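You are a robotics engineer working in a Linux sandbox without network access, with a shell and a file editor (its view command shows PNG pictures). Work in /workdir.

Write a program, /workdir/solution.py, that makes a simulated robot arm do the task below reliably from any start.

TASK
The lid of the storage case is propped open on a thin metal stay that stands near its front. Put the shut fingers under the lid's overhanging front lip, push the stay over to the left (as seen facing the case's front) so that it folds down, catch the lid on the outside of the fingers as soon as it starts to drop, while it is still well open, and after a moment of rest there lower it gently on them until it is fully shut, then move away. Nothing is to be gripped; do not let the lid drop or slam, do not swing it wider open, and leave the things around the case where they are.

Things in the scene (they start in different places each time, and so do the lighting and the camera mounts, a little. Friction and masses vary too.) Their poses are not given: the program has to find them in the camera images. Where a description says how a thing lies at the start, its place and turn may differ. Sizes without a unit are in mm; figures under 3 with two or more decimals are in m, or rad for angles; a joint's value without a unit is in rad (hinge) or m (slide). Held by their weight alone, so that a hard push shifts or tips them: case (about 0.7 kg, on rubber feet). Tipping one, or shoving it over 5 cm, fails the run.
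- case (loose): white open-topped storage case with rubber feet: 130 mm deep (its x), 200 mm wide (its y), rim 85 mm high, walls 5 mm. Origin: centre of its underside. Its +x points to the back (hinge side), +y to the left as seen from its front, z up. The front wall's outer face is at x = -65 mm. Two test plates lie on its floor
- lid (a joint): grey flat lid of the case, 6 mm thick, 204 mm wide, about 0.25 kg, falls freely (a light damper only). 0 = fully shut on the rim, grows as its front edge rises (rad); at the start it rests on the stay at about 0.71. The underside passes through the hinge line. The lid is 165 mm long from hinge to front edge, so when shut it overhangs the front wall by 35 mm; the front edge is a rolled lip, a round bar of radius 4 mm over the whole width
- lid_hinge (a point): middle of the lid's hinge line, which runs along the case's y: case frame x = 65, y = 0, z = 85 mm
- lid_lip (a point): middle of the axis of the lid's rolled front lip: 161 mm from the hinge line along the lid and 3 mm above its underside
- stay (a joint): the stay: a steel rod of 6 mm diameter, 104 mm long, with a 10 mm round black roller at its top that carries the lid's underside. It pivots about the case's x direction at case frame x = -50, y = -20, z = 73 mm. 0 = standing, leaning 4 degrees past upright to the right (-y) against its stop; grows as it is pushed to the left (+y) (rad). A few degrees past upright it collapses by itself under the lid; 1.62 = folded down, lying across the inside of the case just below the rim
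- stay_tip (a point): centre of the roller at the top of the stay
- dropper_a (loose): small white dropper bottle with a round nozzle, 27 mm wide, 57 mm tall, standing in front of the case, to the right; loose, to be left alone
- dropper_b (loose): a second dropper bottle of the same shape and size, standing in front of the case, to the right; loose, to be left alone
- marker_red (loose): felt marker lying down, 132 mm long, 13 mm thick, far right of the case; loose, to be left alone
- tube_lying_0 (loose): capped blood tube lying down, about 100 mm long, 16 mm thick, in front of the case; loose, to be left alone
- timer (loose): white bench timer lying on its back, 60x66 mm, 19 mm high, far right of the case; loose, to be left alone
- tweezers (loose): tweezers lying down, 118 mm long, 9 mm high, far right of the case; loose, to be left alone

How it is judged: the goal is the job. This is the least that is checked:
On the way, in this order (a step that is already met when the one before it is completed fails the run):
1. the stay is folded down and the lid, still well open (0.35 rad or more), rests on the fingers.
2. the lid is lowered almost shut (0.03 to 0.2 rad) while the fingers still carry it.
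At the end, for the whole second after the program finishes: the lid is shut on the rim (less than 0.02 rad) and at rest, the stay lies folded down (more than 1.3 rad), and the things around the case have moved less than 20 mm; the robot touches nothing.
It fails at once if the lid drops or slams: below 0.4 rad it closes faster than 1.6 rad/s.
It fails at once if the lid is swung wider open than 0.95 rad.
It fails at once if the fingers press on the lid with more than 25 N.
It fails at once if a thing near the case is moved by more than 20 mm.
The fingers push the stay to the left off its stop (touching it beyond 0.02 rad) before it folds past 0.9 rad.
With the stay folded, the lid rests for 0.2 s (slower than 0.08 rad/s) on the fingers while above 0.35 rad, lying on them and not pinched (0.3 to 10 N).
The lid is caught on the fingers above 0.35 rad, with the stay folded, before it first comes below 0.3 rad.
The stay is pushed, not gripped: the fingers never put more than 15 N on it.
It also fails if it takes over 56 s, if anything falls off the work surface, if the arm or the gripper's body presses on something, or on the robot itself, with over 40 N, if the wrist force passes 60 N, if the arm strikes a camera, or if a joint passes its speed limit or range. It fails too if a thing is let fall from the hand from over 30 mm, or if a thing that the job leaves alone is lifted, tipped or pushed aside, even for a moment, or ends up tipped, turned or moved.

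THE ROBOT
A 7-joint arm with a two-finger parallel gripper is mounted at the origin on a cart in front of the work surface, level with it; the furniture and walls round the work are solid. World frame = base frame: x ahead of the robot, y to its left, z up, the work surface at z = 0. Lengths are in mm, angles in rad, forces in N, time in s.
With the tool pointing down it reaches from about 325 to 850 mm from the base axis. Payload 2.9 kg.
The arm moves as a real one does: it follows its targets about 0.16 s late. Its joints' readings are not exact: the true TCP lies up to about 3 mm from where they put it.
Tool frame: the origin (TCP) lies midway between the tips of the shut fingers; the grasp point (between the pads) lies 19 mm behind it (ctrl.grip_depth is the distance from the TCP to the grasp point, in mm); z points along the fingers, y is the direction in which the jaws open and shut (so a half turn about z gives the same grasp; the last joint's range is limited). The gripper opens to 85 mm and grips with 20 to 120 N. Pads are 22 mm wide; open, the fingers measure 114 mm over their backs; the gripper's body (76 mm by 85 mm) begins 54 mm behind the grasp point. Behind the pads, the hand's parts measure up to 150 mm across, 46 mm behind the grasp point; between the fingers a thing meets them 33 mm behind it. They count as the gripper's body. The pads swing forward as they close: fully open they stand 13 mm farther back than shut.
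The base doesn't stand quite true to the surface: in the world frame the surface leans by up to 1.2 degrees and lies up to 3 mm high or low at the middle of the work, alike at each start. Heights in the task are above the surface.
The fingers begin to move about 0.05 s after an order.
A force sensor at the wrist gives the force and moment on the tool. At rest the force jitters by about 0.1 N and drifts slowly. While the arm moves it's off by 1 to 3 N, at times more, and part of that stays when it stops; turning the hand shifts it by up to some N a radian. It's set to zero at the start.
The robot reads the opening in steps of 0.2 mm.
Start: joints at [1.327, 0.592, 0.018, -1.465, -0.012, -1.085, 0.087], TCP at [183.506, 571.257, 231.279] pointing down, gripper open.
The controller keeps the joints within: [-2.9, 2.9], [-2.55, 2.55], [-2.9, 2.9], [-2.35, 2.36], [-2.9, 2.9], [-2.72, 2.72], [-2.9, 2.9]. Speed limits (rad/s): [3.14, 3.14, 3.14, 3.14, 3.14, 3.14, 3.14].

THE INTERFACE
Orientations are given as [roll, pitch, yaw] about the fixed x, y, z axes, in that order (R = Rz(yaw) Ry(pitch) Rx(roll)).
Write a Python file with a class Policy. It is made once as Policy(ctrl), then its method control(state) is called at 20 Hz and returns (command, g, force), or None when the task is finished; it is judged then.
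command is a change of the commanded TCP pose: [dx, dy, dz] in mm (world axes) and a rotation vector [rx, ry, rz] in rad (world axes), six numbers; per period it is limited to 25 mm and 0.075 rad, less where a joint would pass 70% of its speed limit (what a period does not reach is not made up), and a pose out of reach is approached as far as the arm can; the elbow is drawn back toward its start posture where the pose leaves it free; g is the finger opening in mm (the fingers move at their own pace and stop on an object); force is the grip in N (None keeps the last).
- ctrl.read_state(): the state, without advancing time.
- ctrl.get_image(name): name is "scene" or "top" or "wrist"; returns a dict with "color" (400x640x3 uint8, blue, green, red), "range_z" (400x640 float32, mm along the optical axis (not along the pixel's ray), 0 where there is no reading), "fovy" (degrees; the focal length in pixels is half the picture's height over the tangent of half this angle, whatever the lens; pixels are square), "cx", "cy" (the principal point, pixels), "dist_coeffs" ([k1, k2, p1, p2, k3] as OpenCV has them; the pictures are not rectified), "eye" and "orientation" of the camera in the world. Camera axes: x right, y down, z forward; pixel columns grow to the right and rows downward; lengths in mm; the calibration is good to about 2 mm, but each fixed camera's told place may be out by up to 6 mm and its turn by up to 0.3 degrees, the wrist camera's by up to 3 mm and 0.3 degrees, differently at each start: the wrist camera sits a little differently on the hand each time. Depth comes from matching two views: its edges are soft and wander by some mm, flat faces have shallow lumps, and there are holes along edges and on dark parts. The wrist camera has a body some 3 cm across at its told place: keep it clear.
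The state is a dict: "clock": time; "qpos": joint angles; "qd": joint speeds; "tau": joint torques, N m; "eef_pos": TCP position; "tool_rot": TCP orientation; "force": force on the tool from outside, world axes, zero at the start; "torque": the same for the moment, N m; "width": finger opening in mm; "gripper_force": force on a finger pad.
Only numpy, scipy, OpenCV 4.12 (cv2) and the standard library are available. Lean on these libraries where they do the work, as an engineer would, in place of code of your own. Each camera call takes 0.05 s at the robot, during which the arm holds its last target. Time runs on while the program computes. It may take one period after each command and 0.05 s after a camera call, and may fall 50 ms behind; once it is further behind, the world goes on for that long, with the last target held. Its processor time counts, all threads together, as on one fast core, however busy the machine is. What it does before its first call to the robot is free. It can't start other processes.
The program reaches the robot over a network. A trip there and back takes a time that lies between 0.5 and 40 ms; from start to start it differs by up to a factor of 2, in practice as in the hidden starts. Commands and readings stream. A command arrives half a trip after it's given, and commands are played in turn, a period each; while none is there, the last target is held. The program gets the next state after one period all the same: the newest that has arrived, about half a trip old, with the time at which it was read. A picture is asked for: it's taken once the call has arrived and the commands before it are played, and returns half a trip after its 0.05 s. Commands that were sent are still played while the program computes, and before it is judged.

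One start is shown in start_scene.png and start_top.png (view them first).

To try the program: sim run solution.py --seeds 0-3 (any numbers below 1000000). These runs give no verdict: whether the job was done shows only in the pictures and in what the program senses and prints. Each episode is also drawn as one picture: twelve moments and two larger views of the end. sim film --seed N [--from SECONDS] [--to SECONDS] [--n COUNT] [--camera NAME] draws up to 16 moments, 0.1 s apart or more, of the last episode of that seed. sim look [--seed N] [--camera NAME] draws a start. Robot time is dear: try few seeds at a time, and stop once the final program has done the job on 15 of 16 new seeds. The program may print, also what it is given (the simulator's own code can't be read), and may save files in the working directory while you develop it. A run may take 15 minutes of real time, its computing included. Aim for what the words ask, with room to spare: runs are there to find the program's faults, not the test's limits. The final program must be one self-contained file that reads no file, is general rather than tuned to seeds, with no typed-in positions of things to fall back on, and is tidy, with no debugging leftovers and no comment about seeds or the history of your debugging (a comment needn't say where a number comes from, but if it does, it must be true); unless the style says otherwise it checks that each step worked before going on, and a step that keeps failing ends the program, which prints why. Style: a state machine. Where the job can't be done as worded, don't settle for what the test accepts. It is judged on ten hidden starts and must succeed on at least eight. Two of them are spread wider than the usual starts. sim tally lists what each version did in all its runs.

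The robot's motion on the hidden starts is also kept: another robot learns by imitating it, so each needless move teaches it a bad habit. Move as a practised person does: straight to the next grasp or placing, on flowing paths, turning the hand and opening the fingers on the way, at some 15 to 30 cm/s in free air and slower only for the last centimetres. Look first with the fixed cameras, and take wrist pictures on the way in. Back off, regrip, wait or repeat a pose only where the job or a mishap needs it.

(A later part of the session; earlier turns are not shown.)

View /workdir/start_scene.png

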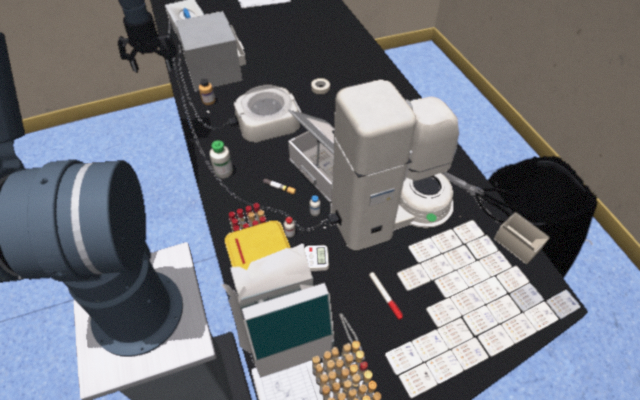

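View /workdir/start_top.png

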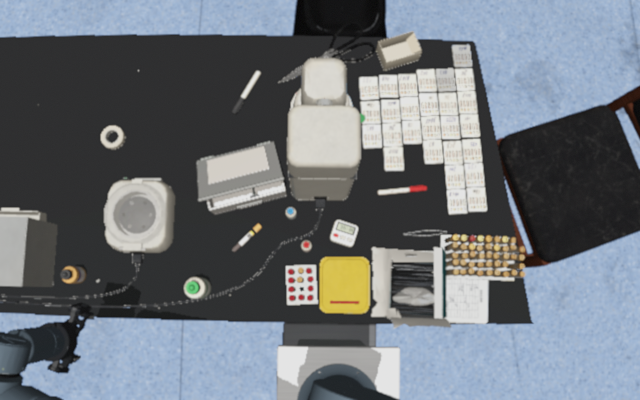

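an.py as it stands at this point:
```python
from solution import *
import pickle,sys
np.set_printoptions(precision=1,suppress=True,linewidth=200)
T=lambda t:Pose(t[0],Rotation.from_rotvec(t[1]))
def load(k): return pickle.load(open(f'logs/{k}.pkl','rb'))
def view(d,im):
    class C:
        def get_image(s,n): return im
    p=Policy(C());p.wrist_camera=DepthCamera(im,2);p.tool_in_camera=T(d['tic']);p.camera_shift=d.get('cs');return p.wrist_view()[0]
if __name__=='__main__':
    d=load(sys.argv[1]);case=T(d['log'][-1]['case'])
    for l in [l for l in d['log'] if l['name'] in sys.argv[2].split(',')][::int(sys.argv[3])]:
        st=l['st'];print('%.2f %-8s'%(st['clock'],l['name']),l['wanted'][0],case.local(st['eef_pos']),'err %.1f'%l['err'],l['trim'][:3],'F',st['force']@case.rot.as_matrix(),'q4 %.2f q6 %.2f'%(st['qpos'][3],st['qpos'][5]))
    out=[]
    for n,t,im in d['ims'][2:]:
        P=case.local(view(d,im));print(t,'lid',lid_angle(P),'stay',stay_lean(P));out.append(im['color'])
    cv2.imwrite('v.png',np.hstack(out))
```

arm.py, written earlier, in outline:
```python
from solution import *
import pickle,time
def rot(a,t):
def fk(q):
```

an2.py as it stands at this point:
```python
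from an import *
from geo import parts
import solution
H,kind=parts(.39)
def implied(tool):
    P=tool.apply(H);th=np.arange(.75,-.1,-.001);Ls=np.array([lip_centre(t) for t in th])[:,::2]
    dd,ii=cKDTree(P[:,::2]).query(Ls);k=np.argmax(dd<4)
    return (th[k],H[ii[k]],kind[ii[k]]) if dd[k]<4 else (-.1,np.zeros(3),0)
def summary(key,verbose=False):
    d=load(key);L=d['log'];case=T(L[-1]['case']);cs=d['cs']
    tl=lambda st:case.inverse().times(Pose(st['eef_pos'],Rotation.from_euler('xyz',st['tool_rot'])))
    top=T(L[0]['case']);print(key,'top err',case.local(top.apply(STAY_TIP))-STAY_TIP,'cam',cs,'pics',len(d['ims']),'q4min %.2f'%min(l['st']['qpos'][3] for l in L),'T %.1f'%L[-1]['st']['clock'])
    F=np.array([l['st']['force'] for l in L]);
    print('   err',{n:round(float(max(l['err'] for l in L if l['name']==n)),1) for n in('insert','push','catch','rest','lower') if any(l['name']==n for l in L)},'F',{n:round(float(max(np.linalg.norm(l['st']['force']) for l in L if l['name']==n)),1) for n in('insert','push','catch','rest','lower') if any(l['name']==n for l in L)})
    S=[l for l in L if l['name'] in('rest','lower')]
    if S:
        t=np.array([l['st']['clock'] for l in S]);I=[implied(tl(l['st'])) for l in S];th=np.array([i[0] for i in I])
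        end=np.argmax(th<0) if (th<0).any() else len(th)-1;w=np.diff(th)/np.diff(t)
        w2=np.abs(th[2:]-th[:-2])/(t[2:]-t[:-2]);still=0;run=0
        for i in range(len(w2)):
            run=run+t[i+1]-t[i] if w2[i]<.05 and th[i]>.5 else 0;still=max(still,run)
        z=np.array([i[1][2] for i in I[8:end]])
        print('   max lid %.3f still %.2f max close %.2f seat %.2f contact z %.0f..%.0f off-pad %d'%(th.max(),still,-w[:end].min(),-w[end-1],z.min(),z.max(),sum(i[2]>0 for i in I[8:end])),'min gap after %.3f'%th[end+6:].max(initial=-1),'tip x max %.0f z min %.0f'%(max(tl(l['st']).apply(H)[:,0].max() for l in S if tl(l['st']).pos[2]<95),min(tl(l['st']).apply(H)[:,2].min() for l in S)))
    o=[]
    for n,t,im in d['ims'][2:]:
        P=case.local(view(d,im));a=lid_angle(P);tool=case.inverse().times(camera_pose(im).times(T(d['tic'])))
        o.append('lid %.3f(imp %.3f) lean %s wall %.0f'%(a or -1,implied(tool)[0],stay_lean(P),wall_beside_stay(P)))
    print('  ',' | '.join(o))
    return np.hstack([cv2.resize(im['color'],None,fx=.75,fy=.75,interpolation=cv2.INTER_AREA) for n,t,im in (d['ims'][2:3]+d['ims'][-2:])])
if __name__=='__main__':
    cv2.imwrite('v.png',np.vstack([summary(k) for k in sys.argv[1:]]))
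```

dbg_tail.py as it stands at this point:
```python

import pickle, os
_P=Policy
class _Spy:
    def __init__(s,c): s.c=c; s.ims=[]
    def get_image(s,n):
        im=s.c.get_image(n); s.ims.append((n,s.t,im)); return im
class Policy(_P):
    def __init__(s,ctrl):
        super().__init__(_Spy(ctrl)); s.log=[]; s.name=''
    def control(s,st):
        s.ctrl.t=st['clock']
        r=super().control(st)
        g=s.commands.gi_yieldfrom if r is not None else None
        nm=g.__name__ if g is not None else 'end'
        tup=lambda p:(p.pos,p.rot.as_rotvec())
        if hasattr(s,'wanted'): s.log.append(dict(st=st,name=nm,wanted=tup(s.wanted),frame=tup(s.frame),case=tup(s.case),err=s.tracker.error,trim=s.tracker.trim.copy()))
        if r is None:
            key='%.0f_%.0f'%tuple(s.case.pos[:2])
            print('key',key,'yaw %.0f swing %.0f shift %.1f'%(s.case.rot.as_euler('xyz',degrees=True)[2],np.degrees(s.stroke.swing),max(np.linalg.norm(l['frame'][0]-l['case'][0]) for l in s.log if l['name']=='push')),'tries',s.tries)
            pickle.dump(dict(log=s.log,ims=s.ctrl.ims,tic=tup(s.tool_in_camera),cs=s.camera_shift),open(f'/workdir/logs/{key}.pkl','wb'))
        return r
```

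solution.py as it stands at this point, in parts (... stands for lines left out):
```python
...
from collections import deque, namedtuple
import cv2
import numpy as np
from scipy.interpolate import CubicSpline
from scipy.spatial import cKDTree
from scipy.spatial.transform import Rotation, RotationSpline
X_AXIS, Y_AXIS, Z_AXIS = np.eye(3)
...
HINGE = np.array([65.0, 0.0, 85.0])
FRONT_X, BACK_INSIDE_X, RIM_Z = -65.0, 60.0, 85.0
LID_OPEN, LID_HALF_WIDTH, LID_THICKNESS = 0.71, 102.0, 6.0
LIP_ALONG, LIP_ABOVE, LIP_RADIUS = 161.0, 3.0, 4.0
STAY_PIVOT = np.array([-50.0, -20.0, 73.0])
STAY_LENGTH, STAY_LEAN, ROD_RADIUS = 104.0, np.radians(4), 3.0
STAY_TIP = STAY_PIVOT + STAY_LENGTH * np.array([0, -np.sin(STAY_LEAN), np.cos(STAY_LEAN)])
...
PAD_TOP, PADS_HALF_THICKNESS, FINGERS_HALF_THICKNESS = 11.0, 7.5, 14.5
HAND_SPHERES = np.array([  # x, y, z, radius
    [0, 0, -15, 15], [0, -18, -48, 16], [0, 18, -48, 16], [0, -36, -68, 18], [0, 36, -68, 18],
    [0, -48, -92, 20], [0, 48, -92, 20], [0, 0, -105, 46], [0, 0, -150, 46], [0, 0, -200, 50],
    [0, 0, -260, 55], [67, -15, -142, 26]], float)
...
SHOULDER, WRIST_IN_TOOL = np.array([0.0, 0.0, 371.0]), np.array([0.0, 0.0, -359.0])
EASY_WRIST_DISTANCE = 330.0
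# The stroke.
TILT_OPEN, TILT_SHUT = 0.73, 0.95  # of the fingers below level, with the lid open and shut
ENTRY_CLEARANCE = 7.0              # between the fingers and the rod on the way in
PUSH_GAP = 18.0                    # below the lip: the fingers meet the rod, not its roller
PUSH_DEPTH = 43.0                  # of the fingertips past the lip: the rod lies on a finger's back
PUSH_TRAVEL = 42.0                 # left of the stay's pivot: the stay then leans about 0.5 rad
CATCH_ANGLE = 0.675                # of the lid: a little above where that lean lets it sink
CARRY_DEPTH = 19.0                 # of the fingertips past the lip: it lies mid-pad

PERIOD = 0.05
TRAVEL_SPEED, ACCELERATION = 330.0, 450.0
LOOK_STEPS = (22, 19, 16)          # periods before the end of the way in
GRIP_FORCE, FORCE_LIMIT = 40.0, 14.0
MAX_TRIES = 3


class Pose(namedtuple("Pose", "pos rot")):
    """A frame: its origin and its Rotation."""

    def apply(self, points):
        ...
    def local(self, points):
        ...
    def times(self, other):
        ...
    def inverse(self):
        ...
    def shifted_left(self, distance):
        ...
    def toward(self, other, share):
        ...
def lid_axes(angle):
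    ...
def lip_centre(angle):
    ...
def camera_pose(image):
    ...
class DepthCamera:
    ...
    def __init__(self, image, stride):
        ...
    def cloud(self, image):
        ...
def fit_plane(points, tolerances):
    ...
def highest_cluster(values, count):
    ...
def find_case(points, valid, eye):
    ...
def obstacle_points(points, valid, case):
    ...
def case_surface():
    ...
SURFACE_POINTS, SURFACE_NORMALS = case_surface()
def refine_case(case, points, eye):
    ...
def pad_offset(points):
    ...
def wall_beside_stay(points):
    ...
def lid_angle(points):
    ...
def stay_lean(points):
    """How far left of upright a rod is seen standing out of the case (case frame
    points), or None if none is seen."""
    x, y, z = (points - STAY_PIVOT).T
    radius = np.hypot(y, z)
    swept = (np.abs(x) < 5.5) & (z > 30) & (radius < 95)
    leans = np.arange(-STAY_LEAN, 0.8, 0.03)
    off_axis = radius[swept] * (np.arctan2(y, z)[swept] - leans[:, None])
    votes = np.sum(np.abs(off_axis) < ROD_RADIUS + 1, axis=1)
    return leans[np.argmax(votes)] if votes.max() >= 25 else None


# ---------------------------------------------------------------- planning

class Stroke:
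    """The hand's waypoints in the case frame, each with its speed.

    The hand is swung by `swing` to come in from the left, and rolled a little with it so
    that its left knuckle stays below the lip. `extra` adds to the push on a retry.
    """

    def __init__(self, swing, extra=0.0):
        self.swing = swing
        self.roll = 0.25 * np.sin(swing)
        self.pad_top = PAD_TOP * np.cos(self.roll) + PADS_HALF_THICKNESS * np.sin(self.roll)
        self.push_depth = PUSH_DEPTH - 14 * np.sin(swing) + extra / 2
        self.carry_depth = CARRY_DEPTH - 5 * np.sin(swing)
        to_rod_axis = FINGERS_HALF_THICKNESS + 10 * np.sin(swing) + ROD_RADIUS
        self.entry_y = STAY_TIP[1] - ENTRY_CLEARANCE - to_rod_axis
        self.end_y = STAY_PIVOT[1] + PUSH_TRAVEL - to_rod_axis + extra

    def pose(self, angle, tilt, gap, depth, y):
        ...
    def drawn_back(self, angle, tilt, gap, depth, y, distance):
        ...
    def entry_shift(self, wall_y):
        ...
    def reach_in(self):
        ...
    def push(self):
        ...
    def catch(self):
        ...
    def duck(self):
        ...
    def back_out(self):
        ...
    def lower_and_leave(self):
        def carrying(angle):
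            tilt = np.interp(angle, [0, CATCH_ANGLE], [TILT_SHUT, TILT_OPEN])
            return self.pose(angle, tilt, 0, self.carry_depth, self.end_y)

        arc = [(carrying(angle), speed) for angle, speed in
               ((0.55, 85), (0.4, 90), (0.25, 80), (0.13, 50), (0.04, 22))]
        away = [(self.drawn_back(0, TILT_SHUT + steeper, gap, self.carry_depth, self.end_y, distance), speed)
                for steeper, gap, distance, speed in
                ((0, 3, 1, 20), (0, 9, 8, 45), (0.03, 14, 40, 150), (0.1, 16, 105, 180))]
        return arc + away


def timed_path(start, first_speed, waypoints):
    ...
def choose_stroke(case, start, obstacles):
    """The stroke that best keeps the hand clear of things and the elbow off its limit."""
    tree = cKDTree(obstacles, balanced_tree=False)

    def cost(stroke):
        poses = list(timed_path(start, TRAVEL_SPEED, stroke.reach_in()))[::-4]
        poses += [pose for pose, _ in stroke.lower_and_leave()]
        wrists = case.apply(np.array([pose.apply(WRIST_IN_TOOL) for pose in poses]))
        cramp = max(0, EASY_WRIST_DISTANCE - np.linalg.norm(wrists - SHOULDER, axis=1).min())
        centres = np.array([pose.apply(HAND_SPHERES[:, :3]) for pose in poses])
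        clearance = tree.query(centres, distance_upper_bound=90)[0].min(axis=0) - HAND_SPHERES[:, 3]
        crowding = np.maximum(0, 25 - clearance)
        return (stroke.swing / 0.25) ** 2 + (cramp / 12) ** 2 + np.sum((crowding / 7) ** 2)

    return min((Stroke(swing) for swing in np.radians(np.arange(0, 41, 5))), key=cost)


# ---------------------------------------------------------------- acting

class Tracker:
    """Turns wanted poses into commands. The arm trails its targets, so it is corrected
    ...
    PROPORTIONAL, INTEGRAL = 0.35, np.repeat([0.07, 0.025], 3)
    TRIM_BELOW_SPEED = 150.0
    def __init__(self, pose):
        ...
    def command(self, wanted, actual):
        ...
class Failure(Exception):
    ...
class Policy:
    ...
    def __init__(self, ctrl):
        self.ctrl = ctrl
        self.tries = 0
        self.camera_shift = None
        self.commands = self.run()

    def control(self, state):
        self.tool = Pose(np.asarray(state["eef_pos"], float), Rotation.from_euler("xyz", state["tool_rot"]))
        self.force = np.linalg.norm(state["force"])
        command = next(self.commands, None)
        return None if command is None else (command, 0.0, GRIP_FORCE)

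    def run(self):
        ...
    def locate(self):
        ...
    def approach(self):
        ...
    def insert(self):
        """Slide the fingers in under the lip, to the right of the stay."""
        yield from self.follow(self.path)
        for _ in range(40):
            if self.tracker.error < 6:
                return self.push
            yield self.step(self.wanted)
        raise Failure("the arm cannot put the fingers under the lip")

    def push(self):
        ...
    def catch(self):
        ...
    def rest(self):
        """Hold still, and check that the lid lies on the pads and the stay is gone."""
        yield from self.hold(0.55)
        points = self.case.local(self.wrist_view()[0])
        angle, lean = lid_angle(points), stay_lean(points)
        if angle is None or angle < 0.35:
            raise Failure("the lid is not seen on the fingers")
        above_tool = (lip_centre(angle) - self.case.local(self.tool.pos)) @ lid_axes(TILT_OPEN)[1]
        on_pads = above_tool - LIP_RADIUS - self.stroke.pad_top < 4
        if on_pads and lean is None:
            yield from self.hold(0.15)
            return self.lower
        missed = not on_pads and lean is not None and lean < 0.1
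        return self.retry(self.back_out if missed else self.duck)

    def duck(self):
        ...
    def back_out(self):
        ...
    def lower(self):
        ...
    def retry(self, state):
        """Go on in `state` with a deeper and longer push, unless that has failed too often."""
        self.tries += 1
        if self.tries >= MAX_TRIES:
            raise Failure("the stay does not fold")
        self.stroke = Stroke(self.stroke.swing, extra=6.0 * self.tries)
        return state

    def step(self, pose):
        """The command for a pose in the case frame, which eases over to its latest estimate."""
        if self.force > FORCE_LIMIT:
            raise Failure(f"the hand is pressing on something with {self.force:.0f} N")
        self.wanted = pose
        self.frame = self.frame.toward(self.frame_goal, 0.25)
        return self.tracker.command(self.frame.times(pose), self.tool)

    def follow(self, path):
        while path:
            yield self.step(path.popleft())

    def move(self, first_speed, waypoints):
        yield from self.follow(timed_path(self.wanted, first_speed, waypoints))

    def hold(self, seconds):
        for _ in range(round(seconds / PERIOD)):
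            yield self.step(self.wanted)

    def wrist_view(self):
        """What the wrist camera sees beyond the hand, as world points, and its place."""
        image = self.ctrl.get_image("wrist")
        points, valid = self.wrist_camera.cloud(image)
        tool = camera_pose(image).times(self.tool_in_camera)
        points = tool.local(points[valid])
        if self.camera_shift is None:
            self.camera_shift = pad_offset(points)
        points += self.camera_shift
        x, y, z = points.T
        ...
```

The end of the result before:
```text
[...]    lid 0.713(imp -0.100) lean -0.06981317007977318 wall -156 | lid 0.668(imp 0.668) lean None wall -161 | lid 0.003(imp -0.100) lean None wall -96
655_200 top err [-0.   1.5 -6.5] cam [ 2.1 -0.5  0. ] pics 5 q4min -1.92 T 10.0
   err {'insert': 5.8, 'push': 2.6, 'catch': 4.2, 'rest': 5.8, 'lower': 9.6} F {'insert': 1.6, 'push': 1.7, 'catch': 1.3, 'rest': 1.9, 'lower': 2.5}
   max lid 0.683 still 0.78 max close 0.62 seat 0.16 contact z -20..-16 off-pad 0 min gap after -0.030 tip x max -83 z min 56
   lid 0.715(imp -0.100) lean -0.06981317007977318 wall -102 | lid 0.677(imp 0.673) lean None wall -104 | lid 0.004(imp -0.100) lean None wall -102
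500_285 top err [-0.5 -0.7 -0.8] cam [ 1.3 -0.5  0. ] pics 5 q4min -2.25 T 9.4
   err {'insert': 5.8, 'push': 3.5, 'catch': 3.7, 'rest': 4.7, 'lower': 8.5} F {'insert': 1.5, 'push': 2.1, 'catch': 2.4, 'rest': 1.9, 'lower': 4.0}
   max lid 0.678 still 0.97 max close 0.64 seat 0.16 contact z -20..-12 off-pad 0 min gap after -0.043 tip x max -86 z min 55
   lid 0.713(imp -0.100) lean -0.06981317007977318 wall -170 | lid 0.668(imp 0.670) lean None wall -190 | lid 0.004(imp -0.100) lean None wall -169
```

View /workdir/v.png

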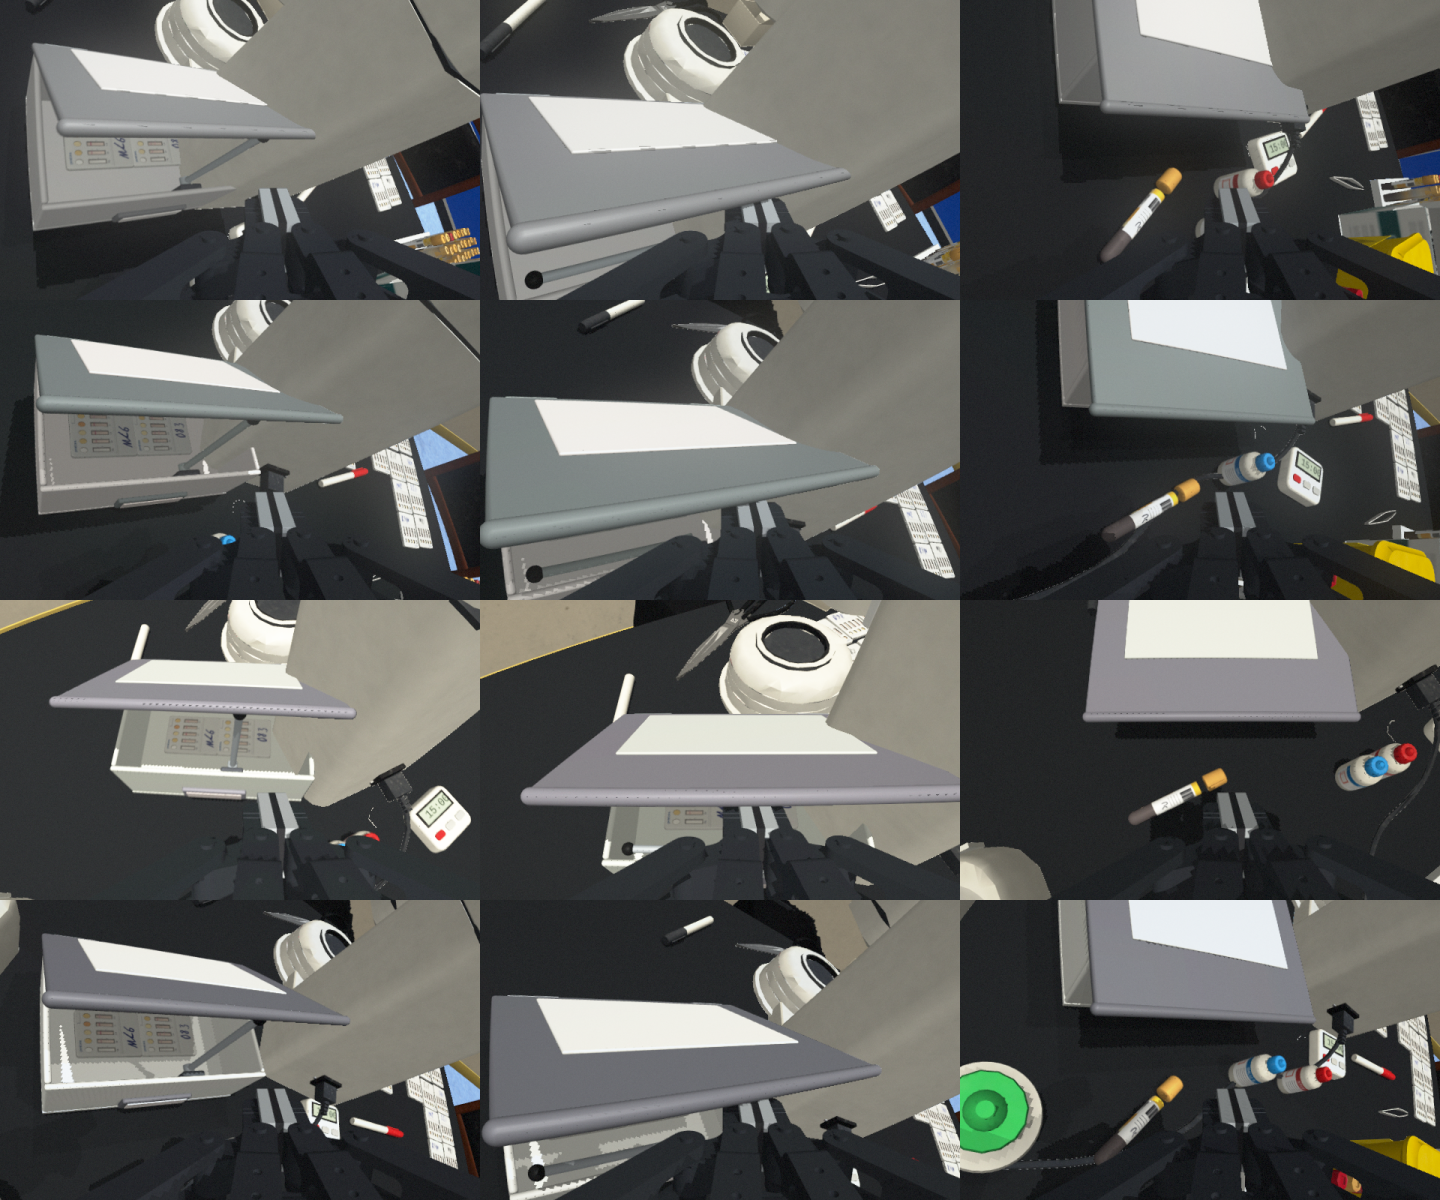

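```bash
cd /workdir; python3 - <<'E'
s=open('an2.py').read()
s=s.replace("    print('  ',' | '.join(o))\n","""    print('  ',' | '.join(o))
    C=case.local(view(d,d['ims'][-1][2]));lip=C[(C[:,2]>86)&(C[:,2]<96)&(C[:,1]>-30)&(C[:,1]<80)&(C[:,0]>-115)]
    O=np.vstack([case.local(view(d,i[2])) for i in (d['ims'][2],d['ims'][-1])]);O=O[((O[:,2]>12)&(O[:,2]<70)&(O[:,0]<-80))|((O[:,1]<-50)&(O[:,2]>100)&(O[:,2]<175)&(O[:,0]<-30))|((O[:,2]>215)&(O[:,1]<0))]
    tr=cKDTree(O);O=O[tr.query(O,k=12)[0][:,-1]<5];best={}
    for nm,OO in (('low',O[O[:,2]<80]),('tall',O[O[:,2]>80])):
        if len(OO)==0: continue
        tr=cKDTree(OO);best[nm]=(round(min(tr.query(tl(l['st']).apply(H[::7]),distance_upper_bound=60)[0].min() for l in L[40::2])if 1 else 0,1),round(min((tr.query(tl(l['st']).apply(HAND_SPHERES[3:,:3]))[0]-HAND_SPHERES[3:,3]).min() for l in L[10::2]),1))
    print('   lip front x %.1f'%np.percentile(lip[:,0],.5),'clear(fingers,body)',{k:tuple(map(float,v)) for k,v in best.items()})
""")
open('an2.py','w').write(s)
E
python3 an2.py 597_186 537_207 655_200 500_285 574_217 567_295 | grep -E "lip front|top err"; python3 an.py 597_186 catch,rest 1
```

```text
597_186 top err [12.7 -1.3  1.4] cam [ 0.4 -1.2  0. ] pics 5 q4min -1.92 T 10.0
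   lip front x -97.8 clear(fingers,body) {'low': (37.7, 54.8), 'tall': (0.1, 34.6)}
537_207 top err [-2.  -3.1  0.9] cam [2.3 0.  0. ] pics 5 q4min -2.26 T 9.7
   lip front x -97.0 clear(fingers,body) {'low': (43.8, 60.9), 'tall': (30.8, 70.6)}
655_200 top err [-0.   1.5 -6.5] cam [ 2.1 -0.5  0. ] pics 5 q4min -1.92 T 10.0
   lip front x -99.7 clear(fingers,body) {'low': (43.5, 84.4), 'tall': (25.5, 25.7)}
500_285 top err [-0.5 -0.7 -0.8] cam [ 1.3 -0.5  0. ] pics 5 q4min -2.25 T 9.4
   lip front x -97.5 clear(fingers,body) {'low': (44.5, 63.0), 'tall': (inf, 82.9)}
574_217 top err [ -4.    2.3 -12.6] cam [ 2.4 -0.8  0. ] pics 5 q4min -2.21 T 9.6
   lip front x -97.4 clear(fingers,body) {'low': (11.4, 48.5), 'tall': (31.0, 54.6)}
567_295 top err [ 0.6  1.  -0.5] cam [-1.6 -1.1  0. ] pics 5 q4min -2.23 T 10.0
   lip front x -95.3 clear(fingers,body) {'low': (53.3, 76.8), 'tall': (inf, 68.7)}
5.22 catch    [-52.7  -1.9 144.7] [-52.8  -6.3 145.1] err 1.0 [-2.9 -2.7 -1.9] F [-0.1 -0.1 -0.2] q4 -1.81 q6 -0.44
5.28 catch    [-53.1  -1.9 146.4] [-52.8  -3.7 144.7] err 0.6 [-2.9 -2.7 -1.9] F [-0.4 -0.1 -0.1] q4 -1.81 q6 -0.45
5.33 catch    [-53.7  -1.9 148.9] [-52.9  -2.3 144.4] err 0.5 [-2.9 -2.7 -1.9] F [-0.2 -0.1 -0.2] q4 -1.81 q6 -0.45
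5.38 catch    [-54.3  -1.9 151.6] [-53.2  -2.  144.3] err 0.6 [-2.8 -2.6 -1.9] F [-0.2  0.  -0.2] q4 -1.81 q6 -0.45
5.42 catch    [-55.   -1.9 154.3] [-53.7  -2.3 144.5] err 1.1 [-2.7 -2.6 -1.9] F [-0.1 -0.5 -0.5] q4 -1.81 q6 -0.46
5.47 catch    [-55.7  -1.9 156.9] [-53.9  -2.3 145.3] err 1.1 [-2.7 -2.6 -1.9] F [-0.4 -0.4 -0.6] q4 -1.81 q6 -0.46
5.53 catch    [-56.3  -1.9 159.6] [-54.1  -1.6 146.9] err 1.0 [-2.6 -2.6 -1.9] F [-0.6 -0.5  0. ] q4 -1.81 q6 -0.46
5.58 catch    [-57.   -1.9 162.3] [-54.1  -0.5 149.2] err 1.5 [-2.6 -2.7 -1.9] F [-0.3 -0.4 -0.2] q4 -1.81 q6 -0.46
5.62 catch    [-57.5  -1.9 164.4] [-53.9   1.2 151.7] err 3.1 [-2.6 -2.9 -1.9] F [-0.3 -0.2  0.2] q4 -1.81 q6 -0.47
5.67 catch    [-57.7  -1.9 165.4] [-53.8   2.7 154.3] err 4.8 [-2.6 -3.2 -1.9] F [-0.1 -0.2 -0.1] q4 -1.81 q6 -0.47
5.72 catch    [-57.8  -1.9 165.5] [-54.6   3.2 156.4] err 5.2 [-2.7 -3.6 -1.9] F [ 0.1 -0.3 -1.3] q4 -1.81 q6 -0.47
5.78 rest     [-57.8  -1.9 165.5] [-55.9   2.3 158.6] err 4.2 [-2.7 -3.9 -1.9] F [-0.1 -0.  -1.1] q4 -1.81 q6 -0.47
5.83 rest     [-57.8  -1.9 165.5] [-57.4   0.9 160.4] err 3.0 [-2.6 -4.1 -1.9] F [-0.3 -0.1 -0.9] q4 -1.82 q6 -0.47
5.88 rest     [-57.8  -1.9 165.5] [-58.6  -0.3 161.5] err 2.4 [-2.5 -4.2 -1.9] F [-0.6  0.3 -1. ] q4 -1.82 q6 -0.47
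5.92 rest     [-57.8  -1.9 165.5] [-59.2  -1.2 162. ] err 2.3 [-2.3 -4.2 -1.9] F [-1.   0.4 -1.3] q4 -1.83 q6 -0.47
5.97 rest     [-57.8  -1.9 165.5] [-59.1  -2.  162.9] err 1.9 [-2.2 -4.2 -1.8] F [-0.6  0.6 -1.1] q4 -1.83 q6 -0.47
6.03 rest     [-57.8  -1.9 165.5] [-58.7  -2.1 163.6] err 1.3 [-2.1 -4.2 -1.8] F [-0.   0.4 -1.1] q4 -1.83 q6 -0.47
6.08 rest     [-57.8  -1.9 165.5] [-58.4  -2.1 164. ] err 1.0 [-2.  -4.2 -1.8] F [-0.1  0.2 -1.5] q4 -1.83 q6 -0.47
6.12 rest     [-57.8  -1.9 165.5] [-58.5  -2.4 164.6] err 1.2 [-2.  -4.1 -1.7] F [-0.3  0.3 -1.2] q4 -1.83 q6 -0.48
6.17 rest     [-57.8  -1.9 165.5] [-58.6  -2.8 165. ] err 1.3 [-1.9 -4.1 -1.7] F [-0.5  0.1 -1.2] q4 -1.83 q6 -0.48
6.22 rest     [-57.8  -1.9 165.5] [-58.5  -2.8 165.2] err 1.1 [-1.9 -4.  -1.7] F [-0.3  0.1 -1.5] q4 -1.83 q6 -0.48
6.28 rest     [-57.8  -1.9 165.5] [-58.4  -2.7 165.8] err 1.0 [-1.9 -4.  -1.7] F [-0.3 -0.5 -1.5] q4 -1.83 q6 -0.48
6.33 rest     [-57.8  -1.9 165.5] [-58.2  -2.5 166.4] err 1.2 [-1.8 -3.9 -1.8] F [-0.4 -0.5 -1.3] q4 -1.83 q6 -0.48
6.46 rest     [-57.8  -1.9 165.5] [-57.9  -2.2 167.4] err 2.0 [-1.8 -3.9 -1.9] F [-0.3 -0.9 -1.2] q4 -1.83 q6 -0.48
6.51 rest     [-57.8  -1.9 165.5] [-57.8  -2.1 167.5] err 2.1 [-1.8 -3.9 -2. ] F [-0.3 -0.7 -1.1] q4 -1.83 q6 -0.48
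2.8917 lid 0.7114752620612252 stay -0.06981317007977318
6.325 lid 0.678371508030599 stay None
9.9583 lid 0.007077128521746377 stay None
```

```bash
cd /workdir; python3 - <<'E'
s=open('solution.py').read()
def rep(a,b):
    global s
    assert s.count(a)==1,a
    s=s.replace(a,b)
rep('''    that its left knuckle stays below the lip. `extra` adds to the push on a retry.
''','''    that its left knuckle stays below the lip. It drifts left by `drift` on the way down.
    `extra` adds to the push on a retry.
''')
rep('''    def __init__(self, swing, extra=0.0):
        self.swing = swing
''','''    def __init__(self, swing, drift=0.0, extra=0.0):
        self.swing, self.drift = swing, drift
''')
rep("CARRY_DEPTH - 5 * np.sin(swing)","CARRY_DEPTH - 4 * np.sin(swing)")
rep("CARRY_DEPTH = 19.0","CARRY_DEPTH = 20.0")
rep('''        def carrying(angle):
''','''        last_y = self.end_y + self.drift

        def carrying(angle):
''')
rep('''            return self.pose(angle, tilt, 0, self.carry_depth, self.end_y)
''','''            y = np.interp(angle, [0.1, CATCH_ANGLE], [last_y, self.end_y])
            return self.pose(angle, tilt, 0, self.carry_depth, y)
''')
rep("gap, self.carry_depth, self.end_y, distance), speed)","gap, self.carry_depth, last_y, distance), speed)")
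rep("((0, 3, 1, 20), (0, 9, 8, 45), (0.03, 14, 40, 150), (0.1, 16, 105, 180))","((0, 3, 1, 20), (0, 10, 8, 45), (0.03, 20, 40, 150), (0.1, 24, 105, 180))")
rep("return (stroke.swing / 0.25) ** 2 + (cramp / 12) ** 2 + np.sum((crowding / 7) ** 2)","return np.sum(np.r_[stroke.swing / 0.25, stroke.drift / 30, cramp / 12, crowding / 7] ** 2)")
rep('''    return min((Stroke(swing) for swing in np.radians(np.arange(0, 41, 5))), key=cost)
''','''    swing = min(np.radians(np.arange(0, 41, 5)), key=lambda swing: cost(Stroke(swing)))
    return min((Stroke(swing, drift) for drift in (0, 15, 30)), key=cost)
''')
rep("Stroke(self.stroke.swing, extra=6.0 * self.tries)","Stroke(self.stroke.swing, self.stroke.drift, extra=6.0 * self.tries)")
rep('''        self.camera_shift = None
        self.commands''','''        self.camera_shift = None
        self.recent_places = deque(maxlen=6)
        self.commands''')
rep('''        self.force = np.linalg.norm(state["force"])
''','''        self.recent_places.append(self.tool.pos)
        self.force = np.linalg.norm(state["force"])
''')
rep('''        above_tool = (lip_centre(angle) - self.case.local(self.tool.pos)) @ lid_axes(TILT_OPEN)[1]
        on_pads = above_tool - LIP_RADIUS - self.stroke.pad_top < 4
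        if on_pads and lean is None:
            yield from self.hold(0.15)
            return self.lower
        missed = not on_pads and lean is not None and lean < 0.1
        return self.retry(self.back_out if missed else self.duck)
''','''        up = lid_axes(TILT_OPEN)[1]
        gap = (lip_centre(angle) - self.case.local(self.tool.pos)) @ up - LIP_RADIUS - self.stroke.pad_top
        on_pads = gap < 4
        if lean is not None or not on_pads:
            missed = not on_pads and lean is not None and lean < 0.1
            return self.retry(self.back_out if missed else self.duck)
        yield from self.hold(0.15)
        for _ in range(60):
            if np.ptp(self.case.local(np.array(self.recent_places)) @ up) < 1.2:
                break
            yield self.step(self.wanted)
        return self.lower
''')
rep('''"""Hold still, and check that the lid lies on the pads and the stay is gone."""''','''"""Check that the lid lies on the pads and the stay is gone, and let the lid rest."""''')
open('solution.py','w').write(s)
E
python3 geo.py | cut -c1-200 | tail -5; cat solution.py dbg_tail.py > dbg.py
sed -i "s/'tries',s.tries)/'tries',s.tries,'drift',s.stroke.drift)/" dbg_tail.py; cat solution.py dbg_tail.py > dbg.py
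cat solution.py > f1.py; cat >> f1.py <<'E'
_i=Stroke.__init__
def _f(s,swing,drift=0.,extra=0.):
    _i(s,swing,drift,extra)
    if extra==0: s.end_y-=24
Stroke.__init__=_f
E
cat dbg_tail.py >> f1.py; sed 's/s.end_y-=24/s.push_depth-=27; s.carry_depth-=8/' f1.py > f2.py
(sim run f1.py --seeds 11; sim run f2.py --seeds 13) > out.txt; cat out.txt; python3 an2.py $(grep -o 'key [0-9_]*' out.txt | cut -d' ' -f2)
```

View /workdir/v.png

```text
flare 0.4 sw 0: | in -8 end 31 r80 x-1 k1 rise 29 lid 0.67 k0 | in -10 end 30 r84 x-1 k1 rise 27 lid 0.66 k0 | in -7 end 33 r76 x-1 k1 rise 30 lid 0.69 k0 | in -8 end 30 r83 x-1 k1 rise 28 lid 0.69 k0
flare 0.4 sw 10: | in -8 end 31 r79 x-1 k1 rise 29 lid 0.67 k0 | in -11 end 29 r83 x-1 k1 rise 27 lid 0.66 k0 | in -5 end 32 r75 x-1 k1 rise 30 lid 0.69 k0 | in -8 end 29 r83 x-1 k1 rise 27 lid 0.69 k
flare 0.4 sw 20: | in -8 end 31 r89 x-2 k1 rise 29 lid 0.67 k0 | in -11 end 29 r83 x-1 k1 rise 27 lid 0.66 k0 | in -4 end 32 r94 x-1 k1 rise 30 lid 0.69 k0 | in -7 end 29 r92 x-2 k1 rise 28 lid 0.69 k
flare 0.4 sw 30: | in -7 end 32 r89 x-2 k1 rise 30 lid 0.67 k0 | in -12 end 29 r83 x-2 k1 rise 27 lid 0.66 k0 | in -2 end 34 r94 x-2 k1 rise 32 lid 0.69 k0 | in -7 end 30 r92 x-2 k1 rise 28 lid 0.69 k
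flare 0.4 sw 40: | in -5 end 33 r89 x-2 k1 rise 31 lid 0.67 k0 | in -12 end 29 r83 x-3 k1 rise 27 lid 0.66 k0 | in 14 end 42 r106 x-3 k2 rise 36 lid 0.69 k0 | in -5 end 32 r93 x-2 k1 rise 30 lid 0.69 
seed 11: ran (13.49 s, 0.16 s of it while the program computed)
  peaks (forces smoothed over 0.04 s; joint_speed as a share of its limit): {'wrist_N': 2.38, 'joint_speed': 0.27}
  printed:
    The lid is shut.
    key 574_217 yaw 5 swing 15 shift 0.0 tries 1 drift 30
seed 11 drawn, picture: /workdir/pics/film_17_11.png
1 run
seed 13: ran (19.19 s, 0.12 s of it while the program computed)
  peaks (forces smoothed over 0.04 s; joint_speed as a share of its limit): {'wrist_N': 4.3, 'joint_speed': 0.35}
  printed:
    The lid is shut.
    key 600_238 yaw 23 swing 25 shift 0.0 tries 2 drift 0
seed 13 drawn, picture: /workdir/pics/film_18_13.png
1 run
574_217 top err [ -4.1   1.7 -12.9] cam [ 2.4 -0.7  0. ] pics 6 q4min -2.22 T 12.1
   err {'insert': 6.0, 'push': 3.8, 'catch': 3.6, 'rest': 4.0, 'lower': 6.5} F {'insert': 1.9, 'push': 1.4, 'catch': 2.2, 'rest': 1.6, 'lower': 3.0}
   max lid 0.688 still 2.23 max close 0.62 seat 0.12 contact z -21..-16 off-pad 0 min gap after -0.052 tip x max -83 z min 54
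   lid 0.713(imp -0.100) lean -0.06981317007977318 wall -95 | lid 0.702(imp 0.676) lean 0.23018682992022682 wall -95 | lid 0.678(imp 0.676) lean None wall -inf | lid 0.006(imp -0.100) lean None wall -93
   lip front x -100.0 clear(fingers,body) {'low': (42.9, 61.2), 'tall': (26.7, 48.8)}
600_238 top err [5.6 4.1 5.2] cam [ 0.5 -1.5  0. ] pics 8 q4min -2.24 T 17.8
   err {'insert': 6.9, 'push': 3.7, 'catch': 2.5, 'rest': 2.9, 'lower': 5.9} F {'insert': 1.6, 'push': 5.6, 'catch': 1.8, 'rest': 1.9, 'lower': 2.4}
   max lid 0.678 still 5.42 max close 0.64 seat 0.18 contact z -22..-6 off-pad 0 min gap after -0.057 tip x max -85 z min 53
   lid 0.717(imp -0.100) lean -0.03981317007977318 wall -94 | lid 0.706(imp 0.680) lean -0.03981317007977318 wall -93 | lid 0.707(imp 0.675) lean -0.06981317007977318 wall -94 | lid 0.713(imp -0.100) lean -0.06981317007977318 wall -93 | lid 0.675(imp 0.677) lean None wall -93 | lid 0.012(imp -0.100) lean None wall -94
   lip front x -95.9 clear(fingers,body) {'low': (24.4, 54.8), 'tall': (8.4, 13.1)}
```

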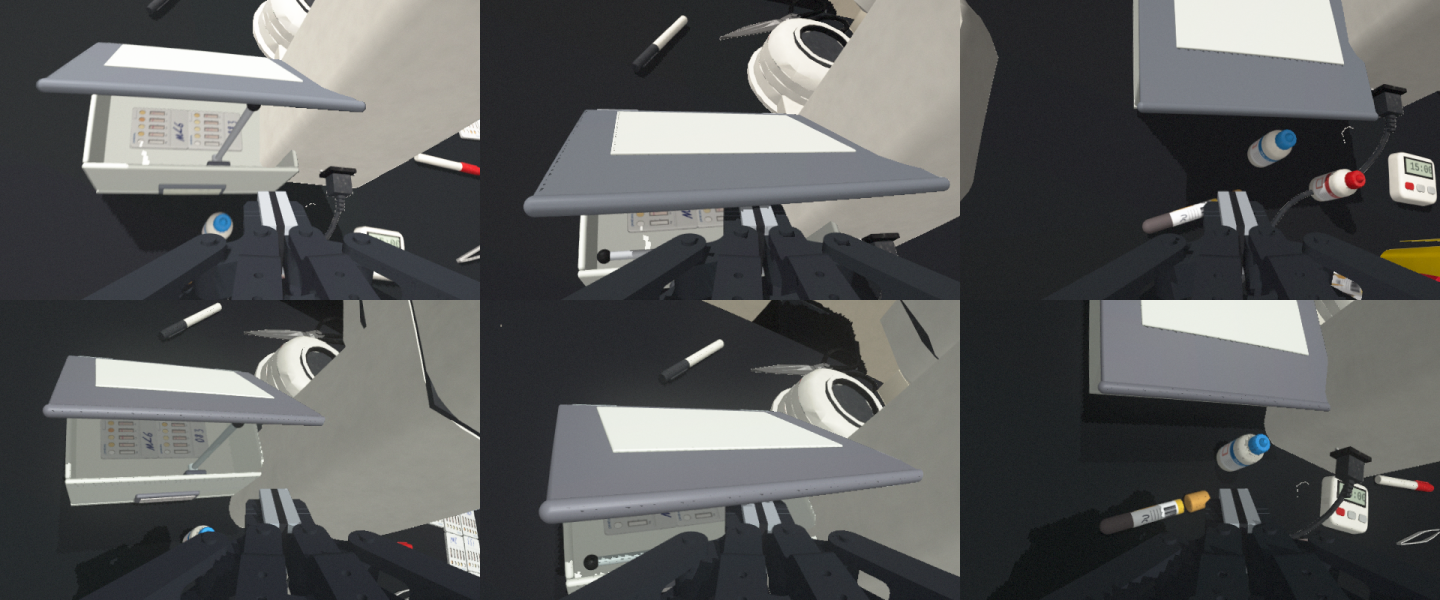

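```bash
cd /workdir; python3 - <<'E'
s=open('solution.py').read()
def rep(a,b):
    global s
    assert s.count(a)==1,a
    s=s.replace(a,b)
rep('''        on_pads = gap < 4
        if lean is not None or not on_pads:
            missed = not on_pads and lean is not None and lean < 0.1
''','''        if lean is not None or gap > 4:
            missed = lean is not None and lean < 0.15 and gap > 2
''')
rep("GRIP_FORCE, FORCE_LIMIT = 40.0, 14.0","GRIP_FORCE, FORCE_LIMIT = 25.0, 14.0")
open('solution.py','w').write(s)
E
cat > wide.py <<'E'
from arm import *
p,R,_,_=fk(q0);start=Pose(p,Rotation.from_matrix(R))
im=pickle.load(open('cap_0.pkl','rb'))['top'];P,ok=DepthCamera(im,1).cloud(im);c=find_case(P,ok,im['eye'])
hh=np.where(ok,P[...,2],0).astype(np.float32);st=cv2.morphologyEx(hh,cv2.MORPH_GRADIENT,np.ones((3,3)))<45
L=c.local(P);own=(abs(L[...,0])<95)&(abs(L[...,1])<120)&(L[...,2]<220)
W=P[::2,::2][(ok&st&~own&(P[...,2]>70)&(P[...,0]>240)&(P[...,1]<700)&(P[...,1]>-50)&~((P[...,0]<270)&(P[...,2]>200)))[::2,::2]];W=np.vstack([W-[0,0,z] for z in range(0,450,20)]);W=W[W[:,2]>0]
print(choose_stroke(c,c.inverse().times(start),np.zeros((0,3))).swing)
LID=np.array([lip_centre(.71)+y*Y_AXIS-t*lid_axes(.71)[0] for y in range(-102,103,4) for t in range(0,160,4)])
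for x in (470,560,690):
  for y in (175,250,340):
    for yaw in (-40,0,40):
        c=Pose(np.array([x,y,3.]),Rotation.from_euler('z',yaw,degrees=True));s0=c.inverse().times(start);s=choose_stroke(c,s0,c.local(W))
        a=timed_path(s0,330,s.reach_in());b=timed_path(a[-1],70,s.push());k=timed_path(b[-1],55,s.catch());l=timed_path(k[-1],50,s.lower_and_leave())
        path=list(a)+list(b)+list(k)+[k[-1]]*14+list(l);Q=simulate([c.times(p) for p in path],.025)
        cen=np.array([p.apply(HAND_SPHERES[:,:3]) for p in path]);cl=(cKDTree(W).query(c.apply(cen))[0]-HAND_SPHERES[:,3])
        lipd=(cKDTree(LID).query(cen[:len(a)-20])[0]-HAND_SPHERES[:,3]).min()
        print(x,y,yaw,'sw %.0f dr %d'%(np.degrees(s.swing),s.drift),'q4 %.2f qmax %.2f qd %.2f'%(Q[:,3].min(),abs(Q[:,[0,2,4,6]]).max(),abs(np.diff(Q,axis=0)).max()*20),'clear %.0f %.0f lid %.0f'%(cl[:,0].min(),cl[:,1:].min(),lipd))
E
OMP_NUM_THREADS=1 python3 wide.py
```

```text
0.0
470 175 -40 sw 0 dr 0 q4 -1.99 qmax 1.87 qd 1.89 clear 74 40 lid 40
470 175 0 sw 25 dr 0 q4 -2.23 qmax 1.87 qd 1.24 clear 39 32 lid 40
470 175 40 sw 0 dr 0 q4 -2.32 qmax 2.78 qd 2.13 clear 1 -24 lid 41
470 250 -40 sw 20 dr 0 q4 -1.54 qmax 1.79 qd 1.99 clear 44 24 lid 42
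470 250 0 sw 15 dr 0 q4 -2.20 qmax 1.94 qd 1.41 clear 70 20 lid 40
470 250 40 sw 40 dr 0 q4 -2.43 qmax 2.09 qd 1.33 clear 39 33 lid 33
470 340 -40 sw 0 dr 0 q4 -1.62 qmax 1.89 qd 2.73 clear 38 22 lid 40
470 340 0 sw 0 dr 0 q4 -2.20 qmax 1.99 qd 1.59 clear 7 -10 lid 39
470 340 40 sw 35 dr 0 q4 -2.27 qmax 2.07 qd 1.19 clear 66 12 lid 35
560 175 -40 sw 0 dr 0 q4 -1.86 qmax 1.65 qd 1.48 clear 58 81 lid 39
560 175 0 sw 15 dr 0 q4 -2.22 qmax 1.68 qd 0.88 clear 19 43 lid 40
560 175 40 sw 40 dr 15 q4 -2.43 qmax 1.88 qd 1.71 clear -13 -2 lid 34
560 250 -40 sw 0 dr 0 q4 -1.70 qmax 1.68 qd 1.74 clear 96 59 lid 39
560 250 0 sw 5 dr 0 q4 -2.20 qmax 1.69 qd 0.93 clear 68 69 lid 40
560 250 40 sw 40 dr 0 q4 -2.29 qmax 1.85 qd 1.14 clear 35 24 lid 33
560 340 -40 sw 0 dr 0 q4 -1.56 qmax 1.80 qd 2.05 clear 14 0 lid 42
560 340 0 sw 0 dr 0 q4 -2.08 qmax 1.68 qd 1.05 clear 74 40 lid 41
560 340 40 sw 0 dr 0 q4 -2.16 qmax 2.43 qd 2.75 clear 87 32 lid 42
690 175 -40 sw 0 dr 0 q4 -1.62 qmax 1.46 qd 1.01 clear 28 27 lid 40
690 175 0 sw 40 dr 0 q4 -1.62 qmax 1.40 qd 0.67 clear -13 -8 lid 35
690 175 40 sw 40 dr 30 q4 -2.17 qmax 1.54 qd 1.00 clear -13 -45 lid 35
690 250 -40 sw 0 dr 0 q4 -1.55 qmax 1.59 qd 1.17 clear 102 77 lid 40
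690 250 0 sw 10 dr 0 q4 -1.88 qmax 1.36 qd 0.63 clear 55 22 lid 43
690 250 40 sw 40 dr 0 q4 -2.05 qmax 1.54 qd 0.86 clear 34 -4 lid 33
690 340 -40 sw 0 dr 0 q4 -1.49 qmax 1.73 qd 1.36 clear 38 27 lid 40
690 340 0 sw 0 dr 0 q4 -1.85 qmax 1.33 qd 0.60 clear 100 69 lid 42
690 340 40 sw 15 dr 0 q4 -2.04 qmax 1.33 qd 0.72 clear 93 31 lid 42
```

```bash
cd /workdir; python3 - <<'E'
s=open('solution.py').read()
def rep(a,b):
    global s
    assert s.count(a)==1,a
    s=s.replace(a,b)
rep('''        centres = np.array([pose.apply(HAND_SPHERES[:, :3]) for pose in poses])
''','''        # The arm comes from the left; swinging its wrist across to the right contorts it.
        left_of_reach = np.cross(Z_AXIS, case.apply(poses[0].pos))
        contortion = max(0, 40 - wrists[0] @ left_of_reach / np.linalg.norm(left_of_reach))
        centres = np.array([pose.apply(HAND_SPHERES[:, :3]) for pose in poses])
''')
rep("stroke.drift / 30, cramp / 12, crowding / 7]","stroke.drift / 30, cramp / 12, contortion / 15, crowding / 7]")
rep('''"""The stroke that best keeps the hand clear of things and the elbow off its limit."""''','''"""The stroke that best keeps the hand clear of things and the arm at ease."""''')
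rep('''        yield from self.follow(self.path)
        for _ in range(40):
            if self.tracker.error < 6:
                return self.push
            yield self.step(self.wanted)
        raise Failure("the arm cannot put the fingers under the lip")
''','''        for pose in self.path:
            yield from self.catch_up(13)
            yield self.step(pose)
        yield from self.catch_up(6)
        return self.push
''')
rep('''    def follow(self, path):
        while path:
            yield self.step(path.popleft())

    def move(self, first_speed, waypoints):
        yield from self.follow(timed_path(self.wanted, first_speed, waypoints))
''','''    def move(self, first_speed, waypoints):
        for pose in timed_path(self.wanted, first_speed, waypoints):
            yield self.step(pose)

    def catch_up(self, tolerance):
        """Wait, if need be, until the arm is back within `tolerance` of its path."""
        for _ in range(80):
            if self.tracker.error < tolerance:
                return
            yield self.step(self.wanted)
        raise Failure("the arm cannot follow the way in under the lip")
''')
open('solution.py','w').write(s)
E
OMP_NUM_THREADS=1 python3 wide.py | grep -E " 40 sw| 0 sw"; awk 'length>120' solution.py; sim run solution.py --seeds 100-103
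```

```text
470 175 0 sw 25 dr 0 q4 -2.23 qmax 1.87 qd 1.24 clear 39 32 lid 40
470 175 40 sw 40 dr 30 q4 -2.61 qmax 2.12 qd 5.44 clear -12 -9 lid 35
470 250 0 sw 15 dr 0 q4 -2.20 qmax 1.94 qd 1.41 clear 70 20 lid 40
470 250 40 sw 40 dr 0 q4 -2.43 qmax 2.09 qd 1.33 clear 39 33 lid 33
470 340 0 sw 0 dr 0 q4 -2.20 qmax 1.99 qd 1.59 clear 7 -10 lid 39
470 340 40 sw 35 dr 0 q4 -2.27 qmax 2.07 qd 1.19 clear 66 12 lid 35
560 175 0 sw 15 dr 0 q4 -2.22 qmax 1.68 qd 0.88 clear 19 43 lid 40
560 175 40 sw 40 dr 15 q4 -2.43 qmax 1.88 qd 1.71 clear -13 -2 lid 34
560 250 0 sw 5 dr 0 q4 -2.20 qmax 1.69 qd 0.93 clear 68 69 lid 40
560 250 40 sw 40 dr 0 q4 -2.29 qmax 1.85 qd 1.14 clear 35 24 lid 33
560 340 0 sw 0 dr 0 q4 -2.08 qmax 1.68 qd 1.05 clear 74 40 lid 41
560 340 40 sw 20 dr 0 q4 -2.26 qmax 1.59 qd 0.98 clear 117 69 lid 42
690 175 0 sw 40 dr 0 q4 -1.62 qmax 1.40 qd 0.67 clear -13 -8 lid 35
690 175 40 sw 40 dr 30 q4 -2.17 qmax 1.54 qd 1.00 clear -13 -45 lid 35
690 250 0 sw 10 dr 0 q4 -1.88 qmax 1.36 qd 0.63 clear 55 22 lid 43
690 250 40 sw 40 dr 0 q4 -2.05 qmax 1.54 qd 0.86 clear 34 -4 lid 33
690 340 0 sw 0 dr 0 q4 -1.85 qmax 1.33 qd 0.60 clear 100 69 lid 42
690 340 40 sw 20 dr 0 q4 -2.00 qmax 1.33 qd 0.72 clear 102 51 lid 42
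seed 100: ran (11.2 s, 0.18 s of it while the program computed)
  peaks (forces smoothed over 0.04 s; joint_speed as a share of its limit): {'wrist_N': 2.53, 'joint_speed': 0.27}
  printed:
    The lid is shut.
seed 101: ran (10.98 s, 0.11 s of it while the program computed)
  peaks (forces smoothed over 0.04 s; joint_speed as a share of its limit): {'wrist_N': 2.64, 'joint_speed': 0.3}
  printed:
    The lid is shut.
seed 102: ran (11.13 s, 0.1 s of it while the program computed)
  peaks (forces smoothed over 0.04 s; joint_speed as a share of its limit): {'wrist_N': 2.62, 'joint_speed': 0.32}
  printed:
    The lid is shut.
seed 103: ran (11.24 s, 0.13 s of it while the program computed)
  peaks (forces smoothed over 0.04 s; joint_speed as a share of its limit): {'wrist_N': 2.7, 'joint_speed': 0.24}
  printed:
    The lid is shut.
seed 100 drawn, picture: /workdir/pics/film_22_100.png
seed 101 drawn, picture: /workdir/pics/film_22_101.png
seed 102 drawn, picture: /workdir/pics/film_22_102.png
seed 103 drawn, picture: /workdir/pics/film_22_103.png
4 run
```

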